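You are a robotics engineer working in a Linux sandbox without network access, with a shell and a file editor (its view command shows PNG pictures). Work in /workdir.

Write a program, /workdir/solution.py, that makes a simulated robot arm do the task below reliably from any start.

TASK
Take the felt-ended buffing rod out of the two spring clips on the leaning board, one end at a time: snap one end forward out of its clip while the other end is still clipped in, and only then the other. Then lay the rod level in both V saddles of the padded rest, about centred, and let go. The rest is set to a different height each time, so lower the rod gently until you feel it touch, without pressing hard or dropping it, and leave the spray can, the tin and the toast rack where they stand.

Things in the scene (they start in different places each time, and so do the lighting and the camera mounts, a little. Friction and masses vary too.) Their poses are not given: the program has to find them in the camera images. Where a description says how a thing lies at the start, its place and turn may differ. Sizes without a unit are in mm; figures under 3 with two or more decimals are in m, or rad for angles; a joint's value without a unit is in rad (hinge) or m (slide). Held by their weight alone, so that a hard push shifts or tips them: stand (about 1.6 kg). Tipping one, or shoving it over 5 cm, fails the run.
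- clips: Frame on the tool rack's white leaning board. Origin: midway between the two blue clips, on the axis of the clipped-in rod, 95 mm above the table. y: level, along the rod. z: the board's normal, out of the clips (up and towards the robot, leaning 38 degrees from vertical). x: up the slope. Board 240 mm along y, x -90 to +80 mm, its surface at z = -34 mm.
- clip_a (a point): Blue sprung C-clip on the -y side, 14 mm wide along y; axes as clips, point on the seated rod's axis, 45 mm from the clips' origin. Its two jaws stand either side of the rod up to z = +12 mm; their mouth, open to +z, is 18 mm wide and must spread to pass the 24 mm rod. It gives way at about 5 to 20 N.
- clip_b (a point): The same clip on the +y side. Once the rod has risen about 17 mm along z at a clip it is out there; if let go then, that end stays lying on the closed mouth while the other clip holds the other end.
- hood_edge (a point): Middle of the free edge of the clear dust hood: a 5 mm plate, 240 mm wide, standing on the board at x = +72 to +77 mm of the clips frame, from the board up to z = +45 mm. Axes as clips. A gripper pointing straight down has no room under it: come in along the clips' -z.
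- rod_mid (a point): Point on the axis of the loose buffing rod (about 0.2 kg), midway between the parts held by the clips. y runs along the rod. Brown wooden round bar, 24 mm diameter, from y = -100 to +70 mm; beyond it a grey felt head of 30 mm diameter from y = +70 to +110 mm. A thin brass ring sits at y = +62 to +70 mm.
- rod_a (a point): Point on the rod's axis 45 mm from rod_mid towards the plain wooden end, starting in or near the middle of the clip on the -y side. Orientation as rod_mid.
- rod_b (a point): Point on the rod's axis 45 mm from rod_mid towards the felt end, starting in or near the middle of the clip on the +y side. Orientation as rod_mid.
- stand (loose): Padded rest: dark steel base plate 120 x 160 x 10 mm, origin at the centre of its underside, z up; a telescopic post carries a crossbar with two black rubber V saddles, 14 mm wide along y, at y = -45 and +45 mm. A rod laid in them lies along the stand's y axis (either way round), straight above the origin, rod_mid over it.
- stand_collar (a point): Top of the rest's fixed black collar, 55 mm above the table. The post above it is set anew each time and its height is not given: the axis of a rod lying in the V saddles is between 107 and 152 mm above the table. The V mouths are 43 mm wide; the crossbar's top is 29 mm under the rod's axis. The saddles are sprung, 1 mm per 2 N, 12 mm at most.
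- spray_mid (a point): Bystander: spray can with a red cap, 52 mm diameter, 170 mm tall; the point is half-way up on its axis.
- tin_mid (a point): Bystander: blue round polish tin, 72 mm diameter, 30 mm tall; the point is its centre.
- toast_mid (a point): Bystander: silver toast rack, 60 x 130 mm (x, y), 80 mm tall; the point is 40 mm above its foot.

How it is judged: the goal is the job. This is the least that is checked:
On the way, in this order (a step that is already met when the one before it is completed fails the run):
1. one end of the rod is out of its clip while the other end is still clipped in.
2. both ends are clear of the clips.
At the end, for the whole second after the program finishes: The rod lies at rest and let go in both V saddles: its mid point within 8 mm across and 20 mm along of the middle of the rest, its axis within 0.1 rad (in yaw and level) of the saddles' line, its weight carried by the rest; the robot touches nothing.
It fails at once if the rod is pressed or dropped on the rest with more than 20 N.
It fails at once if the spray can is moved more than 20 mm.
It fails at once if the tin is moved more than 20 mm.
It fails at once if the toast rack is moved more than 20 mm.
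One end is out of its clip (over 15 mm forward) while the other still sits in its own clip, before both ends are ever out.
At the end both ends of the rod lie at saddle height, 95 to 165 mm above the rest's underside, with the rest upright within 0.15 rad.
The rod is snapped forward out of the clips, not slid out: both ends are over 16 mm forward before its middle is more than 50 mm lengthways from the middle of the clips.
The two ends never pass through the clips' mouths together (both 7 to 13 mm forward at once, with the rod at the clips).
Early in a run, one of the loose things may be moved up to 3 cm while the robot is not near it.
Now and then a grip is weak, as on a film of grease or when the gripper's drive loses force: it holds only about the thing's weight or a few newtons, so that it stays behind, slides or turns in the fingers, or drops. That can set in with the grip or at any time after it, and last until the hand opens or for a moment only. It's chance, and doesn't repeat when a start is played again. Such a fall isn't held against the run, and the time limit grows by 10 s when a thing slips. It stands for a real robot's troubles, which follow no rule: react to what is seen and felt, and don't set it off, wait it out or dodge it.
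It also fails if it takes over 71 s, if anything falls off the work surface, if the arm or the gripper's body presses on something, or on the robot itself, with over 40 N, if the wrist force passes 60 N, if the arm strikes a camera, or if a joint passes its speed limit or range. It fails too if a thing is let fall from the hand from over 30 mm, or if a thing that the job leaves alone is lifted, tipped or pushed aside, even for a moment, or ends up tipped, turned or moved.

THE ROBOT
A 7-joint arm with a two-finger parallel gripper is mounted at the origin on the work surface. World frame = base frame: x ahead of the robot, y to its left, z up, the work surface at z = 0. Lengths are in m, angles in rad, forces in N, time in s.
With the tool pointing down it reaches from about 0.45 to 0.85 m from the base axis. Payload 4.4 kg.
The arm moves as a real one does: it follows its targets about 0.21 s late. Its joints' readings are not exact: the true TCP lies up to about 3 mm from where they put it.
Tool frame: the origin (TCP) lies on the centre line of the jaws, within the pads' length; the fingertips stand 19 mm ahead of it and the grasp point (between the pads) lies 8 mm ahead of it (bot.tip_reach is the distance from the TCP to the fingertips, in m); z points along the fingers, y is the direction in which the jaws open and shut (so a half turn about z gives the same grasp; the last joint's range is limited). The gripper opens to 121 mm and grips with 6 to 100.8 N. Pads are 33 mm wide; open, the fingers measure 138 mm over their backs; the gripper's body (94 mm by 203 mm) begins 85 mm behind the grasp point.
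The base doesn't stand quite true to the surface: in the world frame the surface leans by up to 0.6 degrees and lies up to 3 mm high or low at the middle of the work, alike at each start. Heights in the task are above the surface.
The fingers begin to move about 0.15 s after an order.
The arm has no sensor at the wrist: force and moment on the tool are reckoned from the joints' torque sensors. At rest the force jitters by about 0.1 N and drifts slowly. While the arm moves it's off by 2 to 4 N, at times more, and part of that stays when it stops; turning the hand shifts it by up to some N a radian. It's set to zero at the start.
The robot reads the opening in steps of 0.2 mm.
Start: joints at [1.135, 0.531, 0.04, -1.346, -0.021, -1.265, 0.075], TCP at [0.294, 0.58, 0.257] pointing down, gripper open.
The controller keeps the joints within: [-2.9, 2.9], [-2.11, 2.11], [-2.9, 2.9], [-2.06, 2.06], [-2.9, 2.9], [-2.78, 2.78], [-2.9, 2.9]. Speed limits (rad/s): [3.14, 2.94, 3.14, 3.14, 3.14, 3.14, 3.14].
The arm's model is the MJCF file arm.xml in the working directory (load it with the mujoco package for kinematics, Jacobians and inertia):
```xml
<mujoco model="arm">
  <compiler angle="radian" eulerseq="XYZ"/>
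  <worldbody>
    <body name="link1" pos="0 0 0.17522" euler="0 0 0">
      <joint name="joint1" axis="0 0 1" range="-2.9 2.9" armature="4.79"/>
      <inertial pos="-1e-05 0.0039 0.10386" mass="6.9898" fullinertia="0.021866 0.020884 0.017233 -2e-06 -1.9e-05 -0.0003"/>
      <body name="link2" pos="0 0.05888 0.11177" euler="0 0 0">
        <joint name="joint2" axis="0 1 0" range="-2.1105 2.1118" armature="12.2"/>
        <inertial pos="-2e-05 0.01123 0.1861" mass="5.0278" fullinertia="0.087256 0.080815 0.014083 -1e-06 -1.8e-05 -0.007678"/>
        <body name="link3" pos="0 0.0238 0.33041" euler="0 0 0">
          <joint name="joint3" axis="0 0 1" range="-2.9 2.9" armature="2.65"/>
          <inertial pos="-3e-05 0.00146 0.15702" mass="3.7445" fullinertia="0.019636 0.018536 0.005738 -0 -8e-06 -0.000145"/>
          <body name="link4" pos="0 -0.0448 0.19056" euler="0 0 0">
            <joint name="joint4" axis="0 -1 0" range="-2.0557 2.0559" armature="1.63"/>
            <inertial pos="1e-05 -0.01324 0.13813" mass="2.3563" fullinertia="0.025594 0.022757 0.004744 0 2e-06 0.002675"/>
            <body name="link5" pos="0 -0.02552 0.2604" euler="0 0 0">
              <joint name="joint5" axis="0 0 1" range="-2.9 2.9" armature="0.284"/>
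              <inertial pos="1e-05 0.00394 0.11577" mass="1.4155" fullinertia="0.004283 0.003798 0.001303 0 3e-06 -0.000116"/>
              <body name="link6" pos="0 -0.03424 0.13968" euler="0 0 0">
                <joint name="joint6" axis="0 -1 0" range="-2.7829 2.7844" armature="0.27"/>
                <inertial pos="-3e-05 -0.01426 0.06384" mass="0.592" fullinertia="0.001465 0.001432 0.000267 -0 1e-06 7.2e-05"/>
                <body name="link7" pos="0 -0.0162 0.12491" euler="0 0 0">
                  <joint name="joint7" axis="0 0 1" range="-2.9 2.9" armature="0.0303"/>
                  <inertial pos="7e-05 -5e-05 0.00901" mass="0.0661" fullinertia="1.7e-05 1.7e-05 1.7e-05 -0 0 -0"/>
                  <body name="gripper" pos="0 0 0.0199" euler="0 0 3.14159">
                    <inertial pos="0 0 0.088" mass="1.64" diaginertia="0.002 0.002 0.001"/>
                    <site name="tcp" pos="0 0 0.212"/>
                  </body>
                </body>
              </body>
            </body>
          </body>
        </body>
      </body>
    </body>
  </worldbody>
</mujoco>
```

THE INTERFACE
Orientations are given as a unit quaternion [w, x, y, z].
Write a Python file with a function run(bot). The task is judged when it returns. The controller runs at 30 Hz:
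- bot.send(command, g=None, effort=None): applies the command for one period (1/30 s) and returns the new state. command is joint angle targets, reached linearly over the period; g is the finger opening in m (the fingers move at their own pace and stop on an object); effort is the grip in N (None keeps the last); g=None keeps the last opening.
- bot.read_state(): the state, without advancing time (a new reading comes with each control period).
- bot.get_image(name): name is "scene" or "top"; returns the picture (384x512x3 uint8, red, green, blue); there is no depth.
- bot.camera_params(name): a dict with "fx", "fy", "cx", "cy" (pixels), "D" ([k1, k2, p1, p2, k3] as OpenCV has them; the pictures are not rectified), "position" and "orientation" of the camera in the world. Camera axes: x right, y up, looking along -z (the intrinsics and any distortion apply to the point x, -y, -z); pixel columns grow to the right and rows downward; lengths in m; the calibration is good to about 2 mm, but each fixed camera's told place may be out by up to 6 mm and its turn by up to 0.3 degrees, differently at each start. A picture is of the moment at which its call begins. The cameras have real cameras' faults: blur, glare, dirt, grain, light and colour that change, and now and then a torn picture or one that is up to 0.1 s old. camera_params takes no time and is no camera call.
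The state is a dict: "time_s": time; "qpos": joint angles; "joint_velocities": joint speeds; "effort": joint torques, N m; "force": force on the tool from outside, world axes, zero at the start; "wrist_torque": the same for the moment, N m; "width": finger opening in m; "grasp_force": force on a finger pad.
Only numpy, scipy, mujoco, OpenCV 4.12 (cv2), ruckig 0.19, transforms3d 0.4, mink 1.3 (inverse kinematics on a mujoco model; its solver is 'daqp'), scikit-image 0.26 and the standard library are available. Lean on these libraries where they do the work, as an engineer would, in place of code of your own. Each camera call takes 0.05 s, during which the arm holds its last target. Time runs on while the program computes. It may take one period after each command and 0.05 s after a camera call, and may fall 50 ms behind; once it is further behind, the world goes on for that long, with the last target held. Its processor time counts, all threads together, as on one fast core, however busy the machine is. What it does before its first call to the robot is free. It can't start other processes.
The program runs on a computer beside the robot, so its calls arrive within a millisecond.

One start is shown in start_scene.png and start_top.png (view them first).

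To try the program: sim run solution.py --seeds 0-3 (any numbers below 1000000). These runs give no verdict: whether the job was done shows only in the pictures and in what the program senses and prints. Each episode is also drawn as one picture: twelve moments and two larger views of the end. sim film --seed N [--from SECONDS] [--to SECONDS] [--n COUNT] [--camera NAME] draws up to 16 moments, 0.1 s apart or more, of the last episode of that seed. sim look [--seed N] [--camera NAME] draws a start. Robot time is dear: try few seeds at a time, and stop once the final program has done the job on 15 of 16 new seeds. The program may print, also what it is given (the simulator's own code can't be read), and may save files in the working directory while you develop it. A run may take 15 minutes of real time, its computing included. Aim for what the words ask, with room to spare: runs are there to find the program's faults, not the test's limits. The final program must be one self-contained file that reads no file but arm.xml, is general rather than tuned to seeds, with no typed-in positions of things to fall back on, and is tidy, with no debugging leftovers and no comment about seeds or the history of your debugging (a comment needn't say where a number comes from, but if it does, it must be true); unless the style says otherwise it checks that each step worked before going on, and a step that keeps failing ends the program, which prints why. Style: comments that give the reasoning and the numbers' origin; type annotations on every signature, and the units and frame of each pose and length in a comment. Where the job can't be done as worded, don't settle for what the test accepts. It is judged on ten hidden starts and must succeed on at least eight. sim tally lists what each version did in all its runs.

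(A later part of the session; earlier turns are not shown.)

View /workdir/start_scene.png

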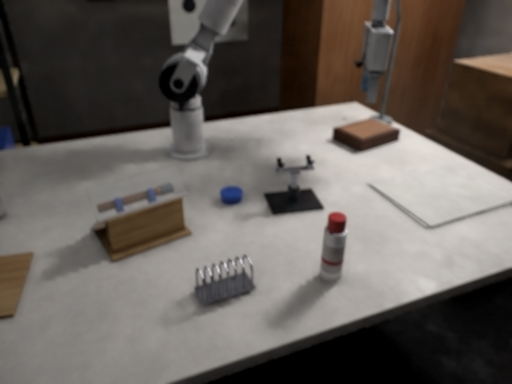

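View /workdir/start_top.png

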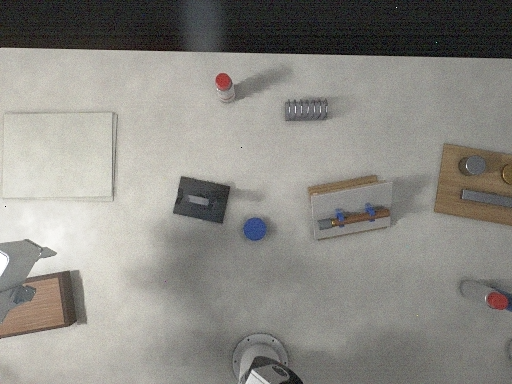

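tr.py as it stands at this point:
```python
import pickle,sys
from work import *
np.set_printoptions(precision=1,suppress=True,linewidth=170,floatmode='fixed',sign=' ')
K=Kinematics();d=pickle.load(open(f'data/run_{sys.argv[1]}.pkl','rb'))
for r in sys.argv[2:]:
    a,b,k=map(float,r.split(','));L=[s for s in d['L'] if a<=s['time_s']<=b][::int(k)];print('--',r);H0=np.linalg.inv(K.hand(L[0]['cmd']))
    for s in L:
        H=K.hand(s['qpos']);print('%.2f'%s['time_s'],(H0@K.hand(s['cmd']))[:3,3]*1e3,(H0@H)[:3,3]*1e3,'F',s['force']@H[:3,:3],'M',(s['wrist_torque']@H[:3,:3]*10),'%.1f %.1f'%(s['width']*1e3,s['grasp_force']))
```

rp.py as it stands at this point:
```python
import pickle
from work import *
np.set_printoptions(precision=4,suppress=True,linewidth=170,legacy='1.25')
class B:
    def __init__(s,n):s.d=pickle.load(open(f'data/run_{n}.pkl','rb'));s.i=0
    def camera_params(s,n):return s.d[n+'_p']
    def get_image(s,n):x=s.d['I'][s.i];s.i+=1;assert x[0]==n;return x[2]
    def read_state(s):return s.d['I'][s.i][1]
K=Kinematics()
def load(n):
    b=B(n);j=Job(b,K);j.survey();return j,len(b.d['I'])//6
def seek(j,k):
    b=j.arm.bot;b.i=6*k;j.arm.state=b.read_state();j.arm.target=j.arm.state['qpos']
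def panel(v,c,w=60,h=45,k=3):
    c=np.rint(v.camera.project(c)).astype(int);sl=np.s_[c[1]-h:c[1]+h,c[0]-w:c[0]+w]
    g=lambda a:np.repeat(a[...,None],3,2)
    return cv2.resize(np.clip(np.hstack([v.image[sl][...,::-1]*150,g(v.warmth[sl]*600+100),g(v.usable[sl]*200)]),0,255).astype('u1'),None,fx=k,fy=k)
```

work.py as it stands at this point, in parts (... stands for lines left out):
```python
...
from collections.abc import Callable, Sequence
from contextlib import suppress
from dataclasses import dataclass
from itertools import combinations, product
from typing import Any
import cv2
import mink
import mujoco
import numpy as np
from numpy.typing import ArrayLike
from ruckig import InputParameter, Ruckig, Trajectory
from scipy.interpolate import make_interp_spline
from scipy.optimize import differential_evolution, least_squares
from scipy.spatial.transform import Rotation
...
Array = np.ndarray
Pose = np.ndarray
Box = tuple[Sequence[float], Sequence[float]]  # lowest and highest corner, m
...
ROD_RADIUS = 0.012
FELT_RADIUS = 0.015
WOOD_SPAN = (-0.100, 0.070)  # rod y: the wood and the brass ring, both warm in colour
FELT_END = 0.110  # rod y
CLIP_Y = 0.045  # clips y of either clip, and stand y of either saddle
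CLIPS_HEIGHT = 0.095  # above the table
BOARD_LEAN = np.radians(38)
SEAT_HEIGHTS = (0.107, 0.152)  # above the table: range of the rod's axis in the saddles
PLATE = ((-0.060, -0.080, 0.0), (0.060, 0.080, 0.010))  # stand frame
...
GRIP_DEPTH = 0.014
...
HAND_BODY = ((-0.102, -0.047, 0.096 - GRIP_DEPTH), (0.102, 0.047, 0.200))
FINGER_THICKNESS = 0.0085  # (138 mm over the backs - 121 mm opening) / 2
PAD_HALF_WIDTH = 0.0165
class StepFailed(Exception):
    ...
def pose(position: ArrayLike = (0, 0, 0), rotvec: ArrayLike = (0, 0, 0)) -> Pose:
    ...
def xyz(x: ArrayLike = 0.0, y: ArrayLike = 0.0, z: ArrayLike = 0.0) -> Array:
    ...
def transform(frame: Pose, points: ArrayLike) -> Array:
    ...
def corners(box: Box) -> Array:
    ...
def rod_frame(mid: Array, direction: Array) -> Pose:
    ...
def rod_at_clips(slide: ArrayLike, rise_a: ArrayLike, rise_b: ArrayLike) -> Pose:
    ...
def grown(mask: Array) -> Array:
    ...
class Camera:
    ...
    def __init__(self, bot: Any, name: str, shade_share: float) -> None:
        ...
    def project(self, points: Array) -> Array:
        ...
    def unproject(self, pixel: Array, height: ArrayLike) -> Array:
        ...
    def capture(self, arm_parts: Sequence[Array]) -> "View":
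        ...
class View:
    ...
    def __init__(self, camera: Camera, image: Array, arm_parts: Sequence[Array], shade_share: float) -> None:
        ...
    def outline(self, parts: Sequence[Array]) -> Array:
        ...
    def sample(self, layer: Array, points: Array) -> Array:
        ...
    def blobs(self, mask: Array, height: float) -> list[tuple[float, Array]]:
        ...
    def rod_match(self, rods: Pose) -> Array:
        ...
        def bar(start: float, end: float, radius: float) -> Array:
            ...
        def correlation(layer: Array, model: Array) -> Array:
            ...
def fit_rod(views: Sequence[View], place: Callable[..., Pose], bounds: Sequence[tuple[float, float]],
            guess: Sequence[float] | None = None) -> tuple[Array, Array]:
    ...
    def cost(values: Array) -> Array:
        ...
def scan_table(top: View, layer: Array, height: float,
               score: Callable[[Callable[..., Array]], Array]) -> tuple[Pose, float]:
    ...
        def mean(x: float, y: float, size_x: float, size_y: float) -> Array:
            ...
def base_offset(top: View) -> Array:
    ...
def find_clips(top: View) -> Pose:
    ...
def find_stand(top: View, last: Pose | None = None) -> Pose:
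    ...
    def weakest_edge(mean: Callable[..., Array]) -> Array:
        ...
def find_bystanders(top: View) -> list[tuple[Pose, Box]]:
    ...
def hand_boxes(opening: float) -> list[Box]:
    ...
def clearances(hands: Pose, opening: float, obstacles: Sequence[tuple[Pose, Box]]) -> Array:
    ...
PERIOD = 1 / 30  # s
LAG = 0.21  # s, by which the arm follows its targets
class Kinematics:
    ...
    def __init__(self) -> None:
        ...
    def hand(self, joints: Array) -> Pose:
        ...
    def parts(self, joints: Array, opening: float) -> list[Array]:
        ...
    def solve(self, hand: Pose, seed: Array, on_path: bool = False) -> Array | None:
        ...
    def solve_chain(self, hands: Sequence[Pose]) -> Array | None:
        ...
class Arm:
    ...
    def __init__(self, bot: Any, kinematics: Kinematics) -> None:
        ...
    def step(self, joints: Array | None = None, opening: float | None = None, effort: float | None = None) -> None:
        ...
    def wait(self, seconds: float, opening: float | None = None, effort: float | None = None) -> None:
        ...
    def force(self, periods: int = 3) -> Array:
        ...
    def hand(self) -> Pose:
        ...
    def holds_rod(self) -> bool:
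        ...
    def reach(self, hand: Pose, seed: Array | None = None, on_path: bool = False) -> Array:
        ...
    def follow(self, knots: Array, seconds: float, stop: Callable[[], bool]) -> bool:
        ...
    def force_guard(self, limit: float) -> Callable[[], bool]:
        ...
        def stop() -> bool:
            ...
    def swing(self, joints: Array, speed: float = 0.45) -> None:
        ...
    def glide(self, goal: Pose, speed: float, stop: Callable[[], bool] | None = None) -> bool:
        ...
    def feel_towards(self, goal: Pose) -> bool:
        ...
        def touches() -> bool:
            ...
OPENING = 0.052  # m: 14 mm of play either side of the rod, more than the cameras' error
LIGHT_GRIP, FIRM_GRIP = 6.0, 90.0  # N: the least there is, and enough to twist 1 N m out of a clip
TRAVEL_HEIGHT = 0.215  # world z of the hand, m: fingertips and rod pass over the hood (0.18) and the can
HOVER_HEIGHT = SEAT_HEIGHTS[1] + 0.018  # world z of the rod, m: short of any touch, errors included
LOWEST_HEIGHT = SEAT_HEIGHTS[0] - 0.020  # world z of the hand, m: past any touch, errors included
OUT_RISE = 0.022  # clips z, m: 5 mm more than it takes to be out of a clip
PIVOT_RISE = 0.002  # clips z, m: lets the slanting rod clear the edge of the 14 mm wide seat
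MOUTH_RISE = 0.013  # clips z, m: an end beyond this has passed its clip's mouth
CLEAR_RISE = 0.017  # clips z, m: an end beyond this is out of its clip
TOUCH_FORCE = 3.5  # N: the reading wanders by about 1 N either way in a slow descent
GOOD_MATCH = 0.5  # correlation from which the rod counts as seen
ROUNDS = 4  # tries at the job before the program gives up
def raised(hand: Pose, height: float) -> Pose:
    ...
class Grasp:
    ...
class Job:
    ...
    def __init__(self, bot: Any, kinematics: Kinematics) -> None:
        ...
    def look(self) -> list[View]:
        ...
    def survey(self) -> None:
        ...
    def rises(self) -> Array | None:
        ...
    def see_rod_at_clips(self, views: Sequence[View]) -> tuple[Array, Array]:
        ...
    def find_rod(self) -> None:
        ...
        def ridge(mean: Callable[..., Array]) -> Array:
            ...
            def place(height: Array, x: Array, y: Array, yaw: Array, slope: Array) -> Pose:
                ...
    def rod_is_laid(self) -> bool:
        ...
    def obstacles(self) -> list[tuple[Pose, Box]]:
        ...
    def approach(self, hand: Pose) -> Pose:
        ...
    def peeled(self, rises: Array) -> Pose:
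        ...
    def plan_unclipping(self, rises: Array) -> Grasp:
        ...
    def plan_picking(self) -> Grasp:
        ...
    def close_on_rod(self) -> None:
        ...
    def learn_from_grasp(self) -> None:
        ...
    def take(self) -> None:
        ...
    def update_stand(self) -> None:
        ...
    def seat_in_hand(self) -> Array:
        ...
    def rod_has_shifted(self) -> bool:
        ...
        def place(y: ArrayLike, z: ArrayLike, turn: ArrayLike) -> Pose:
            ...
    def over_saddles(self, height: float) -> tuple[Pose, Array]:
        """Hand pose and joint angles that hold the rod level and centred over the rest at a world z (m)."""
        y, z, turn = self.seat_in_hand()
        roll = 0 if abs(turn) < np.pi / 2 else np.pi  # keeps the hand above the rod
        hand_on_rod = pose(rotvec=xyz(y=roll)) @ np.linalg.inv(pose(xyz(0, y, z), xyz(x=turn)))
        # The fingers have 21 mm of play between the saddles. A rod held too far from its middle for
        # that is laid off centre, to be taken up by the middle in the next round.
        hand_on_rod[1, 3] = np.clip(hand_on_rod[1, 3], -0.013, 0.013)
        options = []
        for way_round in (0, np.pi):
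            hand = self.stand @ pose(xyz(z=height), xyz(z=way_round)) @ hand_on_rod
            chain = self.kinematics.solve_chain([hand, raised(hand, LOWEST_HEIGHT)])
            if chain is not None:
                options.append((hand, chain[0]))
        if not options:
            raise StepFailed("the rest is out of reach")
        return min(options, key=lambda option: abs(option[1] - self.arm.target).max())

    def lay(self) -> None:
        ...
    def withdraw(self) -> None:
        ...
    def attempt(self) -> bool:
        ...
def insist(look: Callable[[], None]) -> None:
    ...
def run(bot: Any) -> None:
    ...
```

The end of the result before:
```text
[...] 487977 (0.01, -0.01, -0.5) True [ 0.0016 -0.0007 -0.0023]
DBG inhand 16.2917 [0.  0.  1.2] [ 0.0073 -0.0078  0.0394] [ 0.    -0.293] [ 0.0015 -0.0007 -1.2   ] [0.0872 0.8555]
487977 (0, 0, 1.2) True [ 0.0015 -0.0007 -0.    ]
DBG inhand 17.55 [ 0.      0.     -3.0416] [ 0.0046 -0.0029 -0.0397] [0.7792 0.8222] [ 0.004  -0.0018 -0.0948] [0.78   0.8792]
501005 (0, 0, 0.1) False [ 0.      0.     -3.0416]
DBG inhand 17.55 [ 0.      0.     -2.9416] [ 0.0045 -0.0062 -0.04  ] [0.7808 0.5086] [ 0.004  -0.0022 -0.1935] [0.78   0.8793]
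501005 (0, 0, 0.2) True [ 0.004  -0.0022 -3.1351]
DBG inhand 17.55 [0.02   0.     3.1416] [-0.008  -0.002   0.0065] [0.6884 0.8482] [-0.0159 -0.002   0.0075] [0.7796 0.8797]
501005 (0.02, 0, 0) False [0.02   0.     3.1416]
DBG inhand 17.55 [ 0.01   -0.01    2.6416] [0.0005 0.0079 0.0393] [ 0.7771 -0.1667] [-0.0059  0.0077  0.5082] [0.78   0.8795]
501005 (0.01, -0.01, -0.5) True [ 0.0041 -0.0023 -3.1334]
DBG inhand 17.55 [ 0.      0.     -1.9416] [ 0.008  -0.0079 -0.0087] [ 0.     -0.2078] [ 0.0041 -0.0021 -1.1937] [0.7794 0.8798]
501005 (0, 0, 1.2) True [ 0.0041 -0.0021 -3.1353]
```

```bash
cd /workdir; python - <<'E'
s=open('work.py').read()
a='''        hand_on_rod = pose(rotvec=xyz(y=roll)) @'''
assert a in s
s=s.replace(a,'''        # The hand leans to undo a turn, but past 0.8 rad the fingers would lie on a saddle.
        turn = roll + np.clip(np.arctan(np.tan(turn)), -0.8, 0.8)
'''+a)
open('work.py','w').write(s)
E
cat > inj.sh <<'E'
# usage: inj.sh seed t0 t1 : open the jaws between t0 and t1
cat work.py hook.py > inj.py; cat >> inj.py <<F
def _fault(s,g,e):
    t=s.L[-1]['time_s'] if s.L else 0
    if $2<=t<$3: s.on=True; return 0.028,e
    if getattr(s,'on',False): s.on=False; return (0.0 if g is None else g),e
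    return g,e
F
sim run inj.py --seeds $1
E
bash inj.sh 2 9.3 11.0; bash inj.sh 3 16.0 16.5; bash inj.sh 6 13.3 13.8
```

```text
seed 2: ran (44.71 s, 2.41 s of it while the program computed)
  peaks (forces smoothed over 0.04 s; joint_speed as a share of its limit): {'wrist_N': 15.24, 'joint_speed': 0.31}
  printed:
    DBG survey [0.4573 0.2979 0.095 ] [ 0.4768 -0.1125  0.    ] 0.0016057422074656235 [ 0.0023 -0.002 ] 0.8683131147554759
    DBG grasp 0.0 [ 0. -0.] 19.999999999999975 [ 1.0731  0.2969 -0.2322 -1.9631 -0.3506 -0.7442 -0.2735] [array([0.022, 0.002]), array([0.022, 0.022])]
    DBG close 1.9430912134982964e-05 35 0.023 89.9935058131814 [ 0.2771 -0.961   0.1896]
    DBG felt [ 0.0005 -0.0001  0.    ]
    DBG peel 8.625 [0.022 0.002] [0.0006 0.021  0.0007] [0.8816 0.8166] 0.023 89.99653000384569
    DBG peel 11.175 [0.022 0.022] [-0.0008  0.0252  0.0011] [0.8248 0.7956] 0.0274 10.595977299381047
    At 11.2 s: the rod slipped in the fingers and stayed at its clip.
    DBG laid [-0.145   0.3801  0.102 ] [ 0.0528  0.9864 -0.1555]
    DBG grasp 15.2417 [0.0187 0.0006] 17.03156756716827 [ 0.9998  0.4224 -0.1586 -1.7366 -0.2656 -1.0466 -0.2748] [array([0.022, 0.002]), array([0.022, 0.022])]
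    DBG close -0.0008136172363778221 51 0.023 89.97832115739584 [2.3075 0.4617 3.0074]
    DBG peel 23.125 [0.022 0.002] [0.001  0.0211 0.0004] [0.877  0.8189] 0.023 89.98591024428606
    DBG peel 25.675 [0.022 0.022] [0.0026 0.0225 0.023 ] [0.8912 0.8371] 0.023 89.98300775885582
    DBG hidden 0.0
    DBG stand 27.575 [0.     0.0001 0.    ] [-0.0003  0.0001  0.    ]
    DBG inhand 30.6667 [ 0.0038  0.     -0.    ] [-0.0005 -0.0004 -0.0066] [0.08  0.856] [-0.0003 -0.0001 -0.0067] [0.0782 0.8561]
    DBG lift 6.176176157275269
    DBG touch 36.9583 [ 0.4916 -0.1061  0.1341]
    DBG inhand 36.9583 [ 0.0038  0.     -0.    ] [-0.0014 -0.0016 -0.0061] [0.0881 0.8687] [-0.0014 -0.0016 -0.0057] [0.0882 0.8687]
    DBG find [(1.72, 0.83), (1.25, 0.75), (1.52, 0.79), (1.24, 0.74)] [ 0.491  -0.104   0.1335] [0.2646 0.9643 0.0066]
    DBG laid [-0.0004 -0.0019  0.1335] [0.0009 1.     0.0066]
    Done: the rod lies in the saddles.
    data/run_487977.pkl
seed 2 drawn, picture: /workdir/pics/film_18_2.png
1 run
seed 3: stopped at 27.27 s: the force at the wrist passed 60 N (27.27 s, 1.61 s of it while the program computed)
  peaks (forces smoothed over 0.04 s; joint_speed as a share of its limit): {'wrist_N': 61.07, 'joint_speed': 0.38}
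  printed:
    DBG survey [ 0.5578 -0.2491  0.095 ] [0.5667 0.17   0.    ] -0.004082773561147941 [0.0043 0.0018] 0.8693206897837222
    DBG grasp 0.0 [0. 0.] 25.999999999999996 [-0.6209  0.2527  0.0936 -1.9386  0.408  -0.6113  0.6669] [array([0.002, 0.022]), array([0.022, 0.022])]
    DBG close -5.014641926094965e-05 35 0.023 89.99999117106199 [-3.3534  0.8368  3.241 ]
    DBG felt [ 0.0009  0.0001 -0.    ]
    DBG peel 9.8167 [0.002 0.022] [-0.0057  0.0021  0.0221] [0.8935 0.8125] 0.023 90.00473376363516
    DBG peel 12.3167 [0.022 0.022] [-0.0033  0.0224  0.022 ] [0.8895 0.8048] 0.023 90.00045217573643
    DBG hidden 0.0
    DBG stand 14.2167 [ 0.0209 -0.0082  0.    ] [ 0.0007 -0.0002  0.    ]
    At 17.4 s: the rod slipped out of the hand.
    DBG find [(1.51, 0.9), (1.41, 0.91), (1.4, 0.9)] [ 0.7392 -0.0127  0.0127] [ 0.4179  0.9083 -0.0189]
    DBG laid [ 0.1827 -0.141   0.0127] [ 0.227   0.9737 -0.0189]
    DBG pick 0.0 0.0 0.0 0.013691017594834237
    DBG grasp 22.3167 None 1.0816596716660427 [ 0.0058  0.7292  0.0794 -1.0855 -0.0714 -1.3381 -1.0575] []
seed 3 drawn, picture: /workdir/pics/film_19_3.png
1 run
seed 6: ran (43.33 s, 2.47 s of it while the program computed)
  peaks (forces smoothed over 0.04 s; joint_speed as a share of its limit): {'wrist_N': 15.49, 'joint_speed': 0.33}
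  printed:
    DBG survey [0.5313 0.2311 0.095 ] [ 0.5655 -0.1865 -0.    ] -0.003866899803453414 [-0.0035  0.0023] 0.8116149116467877
    DBG grasp 0.0 [-0. -0.] 20.00000000000001 [ 0.7996  0.2878 -0.2056 -1.9598 -0.2538 -0.6334 -0.7409] [array([0.022, 0.002]), array([0.022, 0.022])]
    DBG close 0.004082382422984841 63 0.023 90.00227529555559 [-1.0735  5.6454  8.0105]
    DBG felt [ 0.0036 -0.0001  0.    ]
    DBG peel 9.825 [0.022 0.002] [-0.0059  0.0208 -0.0003] [0.8786 0.7304] 0.023 90.00408299267292
    DBG peel 12.3833 [0.022 0.022] [-0.0044  0.0224  0.0224] [0.892  0.7612] 0.023 89.99487921595573
    At 14.3 s: the rod slipped out of the hand as it was lifted.
    DBG laid [-0.1116  0.4061  0.1114] [-0.0395  0.9987 -0.0324]
    DBG grasp 18.1417 [0.0224 0.0187] 20.106020957423294 [ 0.8534  0.2963 -0.2237 -1.9573 -0.2989 -0.6677 -0.6549] [array([0.022, 0.022])]
    DBG close 0.0 35 0.023 89.53932389616966 [ 0.0787 -1.2349  1.3143]
    DBG peel 25.5917 [0.022 0.022] [-0.0063  0.0214  0.0223] [0.8872 0.7697] 0.023 89.53770160675049
    DBG hidden 0.0
    DBG stand 27.55 [-0.0001 -0.      0.    ] [ 0.002  -0.0002  0.    ]
    DBG inhand 30.75 [-0.0053 -0.     -0.    ] [0.0041 0.0005 0.006 ] [0.0485 0.8784] [0.0037 0.0008 0.0074] [0.0501 0.8784]
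    DBG lift 5.689525205162487
    DBG touch 35.4583 [ 0.5932 -0.1838  0.1502]
    DBG inhand 35.4583 [-0.0053 -0.     -0.    ] [0.0051 0.0001 0.0069] [0.0414 0.859 ] [0.0052 0.0003 0.0082] [0.0412 0.8587]
    DBG find [(1.72, 0.85), (1.27, 0.77), (1.55, 0.81), (1.27, 0.77)] [ 0.5917 -0.187   0.1517] [ 0.1016  0.9948 -0.0043]
    DBG laid [-0.0012  0.0017  0.1517] [ 0.0022  1.     -0.0043]
    Done: the rod lies in the saddles.
    data/run_513682.pkl
seed 6 drawn, picture: /workdir/pics/film_20_6.png
1 run
```

```bash
cd /workdir; ls -la data/run_501005.pkl data/run_513682.pkl; sim film --seed 3 --from 23.5 --to 27.2 --n 9 --camera scene; python -c "
import pickle;d=pickle.load(open('data/run_501005.pkl','rb'));print(d['L'][-1]['time_s'])"; python tr.py 501005 25.8,27.3,1 | tail -40
```

View /workdir/pics/film_19_3.png

```text
-rw-r--r-- 1 agent agent 25192452 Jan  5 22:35 data/run_501005.pkl
-rw-r--r-- 1 agent agent 32440530 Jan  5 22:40 data/run_513682.pkl
picture: /workdir/pics/part_1_3.png
28.8833
25.98 [-0.0 -0.0 24.5] [-0.1  0.3 -1.7] F [ 0.8  2.9 -4.4] M [ 0.7 -0.3 -0.1] 52.0 0.0
26.02 [-0.0 -0.0 29.4] [-0.2  0.3  2.5] F [ 0.9  2.4 -1.5] M [ 1.6 -0.4 -0.1] 52.0 0.0
26.05 [-0.0 -0.0 34.1] [-0.3  0.2  6.9] F [-0.0  2.1 -3.4] M [ 0.6  0.3  0.1] 52.0 0.0
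26.08 [-0.0 -0.0 38.5] [-0.3  0.0 11.5] F [ 1.8  1.9 -2.3] M [ 0.9 -0.9 -0.5] 52.0 0.0
26.12 [-0.0 -0.0 42.6] [-0.4 -0.0 16.2] F [ 0.7  1.7 -1.8] M [ 0.7 -0.2 -0.1] 52.0 0.0
26.15 [-0.0 -0.0 46.1] [-0.4 -0.2 20.8] F [-0.8  0.9 -2.2] M [ 0.2  0.7  0.3] 52.0 0.0
26.18 [-0.0 -0.0 49.1] [-0.5 -0.2 25.4] F [ 0.5  2.2 -2.6] M [ 0.8 -0.1 -0.1] 52.0 0.0
26.22 [-0.0 -0.0 51.7] [-0.5 -0.3 29.9] F [ 1.5  1.1 -2.9] M [-0.1 -0.8 -0.5] 52.0 0.0
26.25 [-0.0 -0.0 53.7] [-0.5 -0.3 34.1] F [ 0.6  2.2 -2.7] M [ 0.5 -0.2 -0.0] 52.0 0.0
26.28 [-0.0 -0.0 55.3] [-0.5 -0.3 38.0] F [-0.0  1.4 -1.6] M [ 0.6  0.1  0.1] 52.0 0.0
26.32 [-0.0 -0.0 56.3] [-0.6 -0.3 41.6] F [ 0.9  2.0 -2.0] M [ 0.7 -0.5 -0.3] 52.0 0.0
26.35 [-0.0 -0.0 57.0] [-0.5 -0.3 44.7] F [ 1.0  1.8 -1.0] M [ 1.1 -0.6 -0.1] 52.0 0.0
26.38 [-0.0 -0.0 57.3] [-0.5 -0.2 47.4] F [-0.3  3.3 -0.9] M [ 1.9  0.2  0.4] 52.0 0.0
26.42 [-0.0 -0.0 57.4] [-0.5 -0.2 49.7] F [-0.5  2.0 -1.3] M [ 1.0  0.4  0.4] 52.0 0.0
26.45 [-0.0 -0.0 57.5] [-0.4 -0.2 51.5] F [ 1.1  0.7 -1.9] M [-0.1 -0.5 -0.4] 52.0 0.0
26.48 [-0.0 -0.0 57.5] [-0.4 -0.1 53.0] F [ 0.1  0.8 -2.5] M [-0.2  0.1  0.1] 52.0 0.0
26.52 [ 0.0 -0.0 57.5] [-0.3 -0.1 54.0] F [ 0.2  1.2 -2.9] M [-0.2  0.1  0.0] 52.0 0.0
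26.55 [ 0.1 -0.2 57.5] [-0.2 -0.1 54.8] F [-0.5  1.8 -2.1] M [ 0.6  0.6  0.4] 52.0 0.0
26.58 [ 0.3 -0.8 57.5] [-0.1 -0.0 55.4] F [ 0.5  1.6 -1.8] M [ 0.6  0.0 -0.0] 52.0 0.0
26.62 [ 0.8 -2.0 57.6] [  0.0   0.0  55.7] F [-0.3  1.6 -1.5] M [ 0.7  0.3  0.2] 52.0 0.0
26.65 [ 1.6 -3.8 57.7] [  0.0   0.0  56.1] F [ 0.1  1.8 -2.0] M [ 0.8  0.2  0.1] 52.0 0.0
26.68 [ 2.8 -6.6 58.0] [  0.1   0.0  56.3] F [-0.0  1.5 -2.5] M [ 0.5  0.1  0.1] 52.0 0.0
26.72 [  4.4 -10.3  58.2] [ 0.2 -0.1 56.5] F [-0.1  3.6 -2.4] M [ 1.9  0.3  0.1] 52.0 0.0
26.75 [  6.5 -14.8  58.6] [ 0.4 -0.7 56.7] F [ 0.2  3.3 -3.0] M [ 1.7  0.2 -0.1] 52.0 0.0
26.78 [  9.0 -20.3  59.0] [ 0.8 -1.7 56.9] F [ 0.8  3.3 -2.4] M [ 2.0 -0.2 -0.4] 52.0 0.0
26.82 [ 12.0 -26.6  59.5] [ 1.6 -3.5 57.2] F [ 0.2  4.3 -3.1] M [ 2.3  0.3 -0.0] 52.0 0.0
26.85 [ 15.5 -33.8  60.1] [ 2.6 -5.9 57.6] F [-0.6  3.8 -1.2] M [ 2.9  0.6  0.1] 52.0 0.0
26.88 [ 19.4 -41.7  60.7] [ 3.9 -9.0 58.0] F [-1.0  4.6 -1.0] M [ 3.5  0.9  0.4] 52.0 0.0
26.92 [ 23.8 -50.0  61.3] [  5.6 -13.0  58.6] F [-0.1  2.9 -2.4] M [ 1.8  0.5 -0.0] 52.0 0.0
26.95 [ 28.5 -58.6  62.0] [  7.7 -17.7  59.2] F [-0.4  2.5 -1.7] M [ 1.8  0.4 -0.1] 52.0 0.0
26.98 [ 33.4 -67.4  62.7] [ 10.3 -23.2  59.8] F [ 0.3  4.0 -1.8] M [ 2.7  0.0 -0.2] 52.0 0.0
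27.02 [ 38.5 -76.1  63.5] [ 13.2 -29.4  60.4] F [ 1.1  3.7 -2.1] M [ 2.2 -0.3 -0.4] 52.0 0.0
27.05 [ 43.8 -84.7  64.2] [ 16.6 -36.2  61.0] F [ 0.2  4.8 -1.4] M [ 3.3 -0.0 -0.0] 52.0 0.0
27.08 [ 49.2 -93.2  64.9] [ 20.3 -43.6  61.7] F [ 0.5  3.3 -1.8] M [ 2.0 -0.1 -0.1] 52.0 0.0
27.12 [  54.7 -101.7   65.6] [ 24.4 -51.4  62.3] F [ 1.1  2.2 -1.4] M [ 1.5 -0.6 -0.5] 52.0 0.0
27.15 [  60.4 -110.1   66.3] [ 28.8 -59.4  62.9] F [-0.0  3.5 -1.0] M [ 2.5  0.0  0.2] 52.0 0.0
27.18 [  66.3 -118.3   67.0] [ 33.4 -67.7  63.5] F [ 0.6  3.0 -2.6] M [ 1.5 -0.2 -0.1] 52.0 0.0
27.22 [  72.3 -126.5   67.7] [ 38.3 -75.9  64.2] F [ 1.6  1.4 -1.5] M [ 0.8 -0.9 -0.7] 52.0 0.0
27.25 [  78.4 -134.6   68.4] [ 43.4 -84.3  64.8] F [ 0.7  2.2 -4.3] M [ 0.2 -0.2 -0.3] 52.0 0.0
27.28 [  84.6 -142.7   69.2] [ 48.7 -92.8  65.5] F [ 0.1  2.6 -2.6] M [ 1.2  0.1  0.1] 52.0 0.0
```

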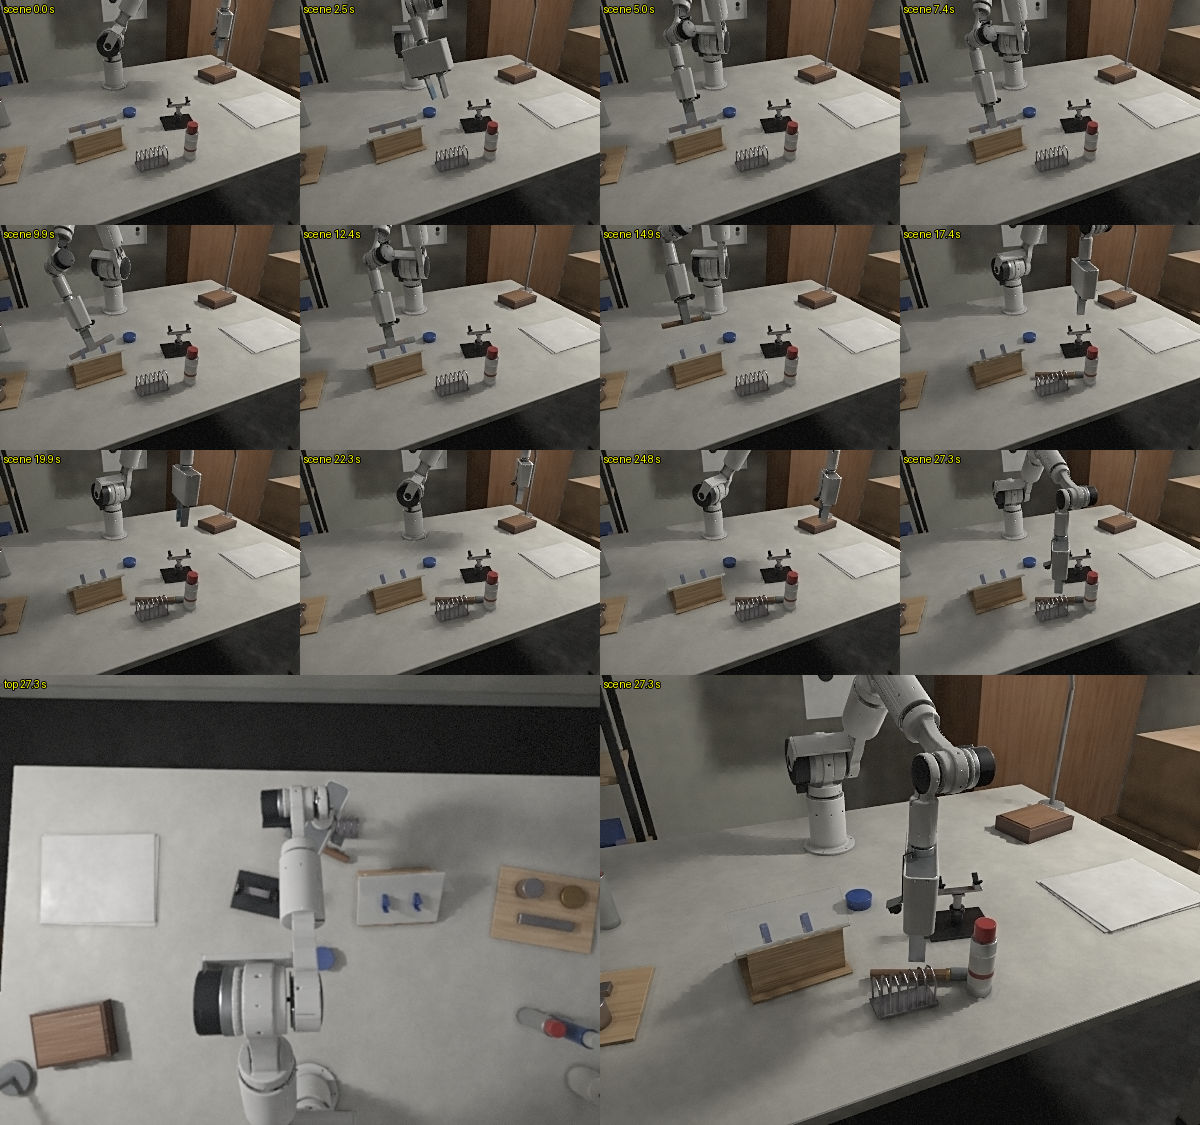

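View /workdir/pics/part_1_3.png

```bash
cd /workdir; python - <<'E'
from rp import *
j,n=load(501005)
class Fake:
    def __init__(s,st):s.st=dict(st);s.Q=[]
    def send(s,q,g,e):s.Q.append(np.array(q));s.st=dict(s.st,qpos=np.array(q));return s.st
f=Fake(j.arm.state);j.arm.bot=f
j.rod=rod_frame(np.array([0.7392,-0.0127,0.0127]),np.array([0.4179,0.9083,-0.0189]))
try:j.take()
except StepFailed as e:print(e)
Q=np.array(f.Q)
for i in range(0,190,6):print(round(i/30,2),K.hand(Q[i])[:3,3],abs(np.diff(Q[i:i+8],2,axis=0)).max()*900)
S=j.cameras[1]
for z in(.012,.05,.1):print(z,S.project(np.array([.7392+.03,-.0127-.013,z]))*600/512+[600,675])
E
```

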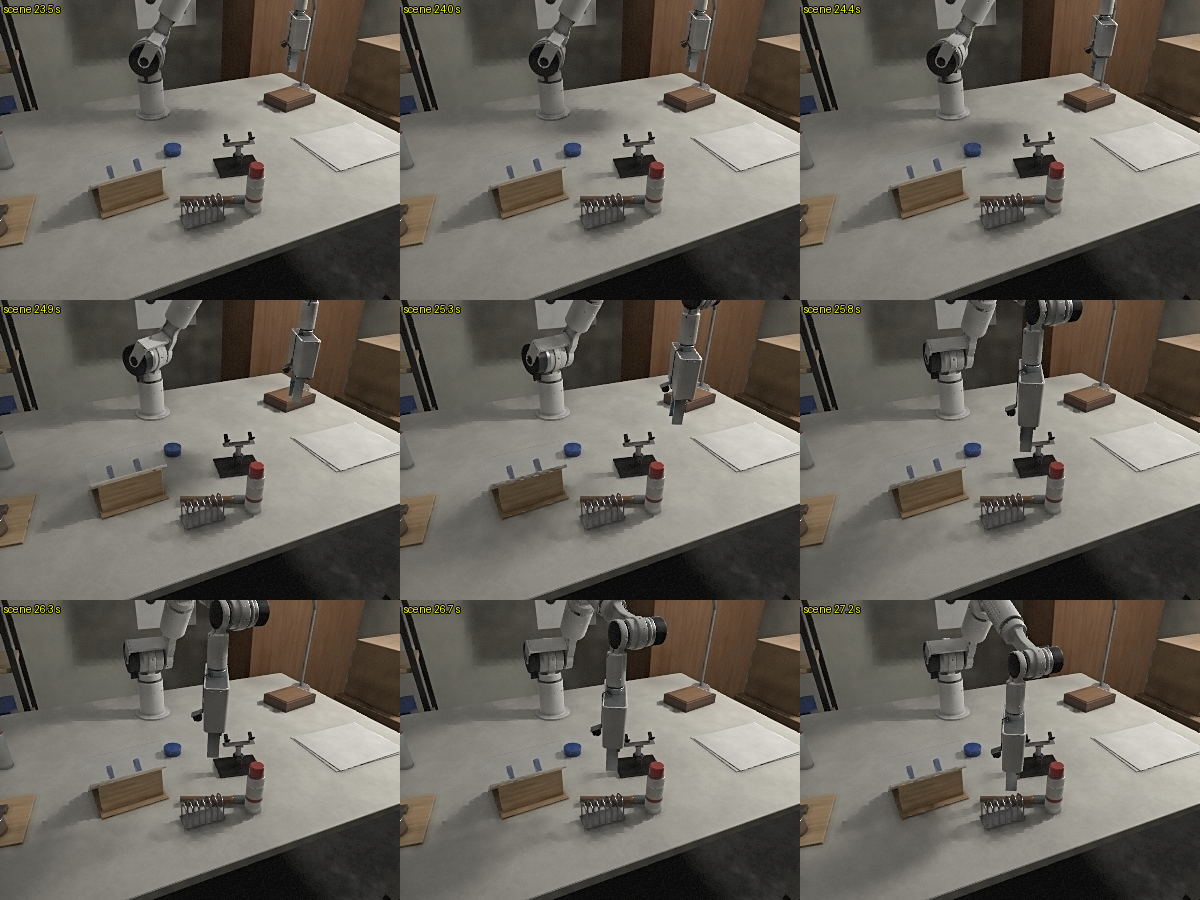

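```text
DBG survey [ 0.5578 -0.2491  0.095 ] [0.5667 0.17   0.    ] -0.004082773561147941 [0.0043 0.0018] 0.8693206897837222
DBG pick 0.0 0.0 0.0 0.013690651692124049
DBG grasp 0.05 None 1.0829511876128928 [ 0.0058  0.7293  0.0794 -1.0853 -0.0714 -1.3382 -1.0574] []
DBG close 0.0 89 0.1212 0.0 [0. 0. 0.]
the jaws did not close on the rod
0.0 [0.294  0.5793 0.2518] 2.0638258202470303
0.2 [0.304  0.5757 0.2514] 2.063825820247024
0.4 [0.3572 0.5533 0.2491] 0.8255303280987822
0.6 [0.435  0.5096 0.2454] 1.9984014443252818e-13
0.8 [0.5083 0.4537 0.2414] 1.9984014443252818e-13
1.0 [0.5742 0.3871 0.2371] 1.9984014443252818e-13
1.2 [0.6311 0.3107 0.2326] 4.996003610813204e-13
1.4 [0.6775 0.2259 0.2278] 1.9984014443252818e-13
1.6 [0.7122 0.134  0.2228] 1.8842336627599932
1.8 [0.7332 0.0422 0.2179] 2.0638258202471116
2.0 [ 0.7393 -0.0067  0.2153] 1.402945941907796
2.2 [ 0.7398 -0.0115  0.215 ] 0.9355468797570099
2.4 [ 0.7397 -0.0115  0.2094] 0.9180707321819304
2.6 [ 0.7397 -0.0116  0.1874] 0.13732539454250903
2.8 [ 0.7397 -0.0117  0.1575] 0.1248097997242903
3.0 [ 0.7396 -0.0118  0.1275] 0.11967783450110847
3.2 [ 0.7396 -0.0119  0.0975] 0.8120675616462014
3.4 [ 0.7395 -0.012   0.0704] 0.80294681051305
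3.6 [ 0.7395 -0.012   0.0586] 0.37118802489648495
3.8 [ 0.7395 -0.012   0.0579] 0.25836910577623495
4.0 [ 0.7395 -0.0121  0.0553] 0.2556406359125907
4.2 [ 0.7394 -0.0122  0.0472] 0.16619652611367108
4.4 [ 0.7394 -0.0124  0.0373] 0.25299694389259164
4.6 [ 0.7393 -0.0125  0.0311] 0.2356340127025791
4.8 [ 0.7393 -0.0125  0.03  ] 0.04922726132188249
5.0 [ 0.7393 -0.0125  0.0298] 0.05040022967742752
5.2 [ 0.7393 -0.0125  0.0285] 0.021068489358022635
5.4 [ 0.7393 -0.0126  0.0265] 0.0029150965787261285
5.6 [ 0.7393 -0.0126  0.0245] 0.002242440790856115
5.8 [ 0.7392 -0.0126  0.0225] 0.0029103695201815327
6.0 [ 0.7392 -0.0127  0.0205] 0.0483863629004877
6.2 [ 0.7392 -0.0127  0.0187] 0.04956151044496204
0.012 [918.9675 986.7679]
0.05 [919.3155 972.4418]
0.1 [919.7947 952.7149]
```

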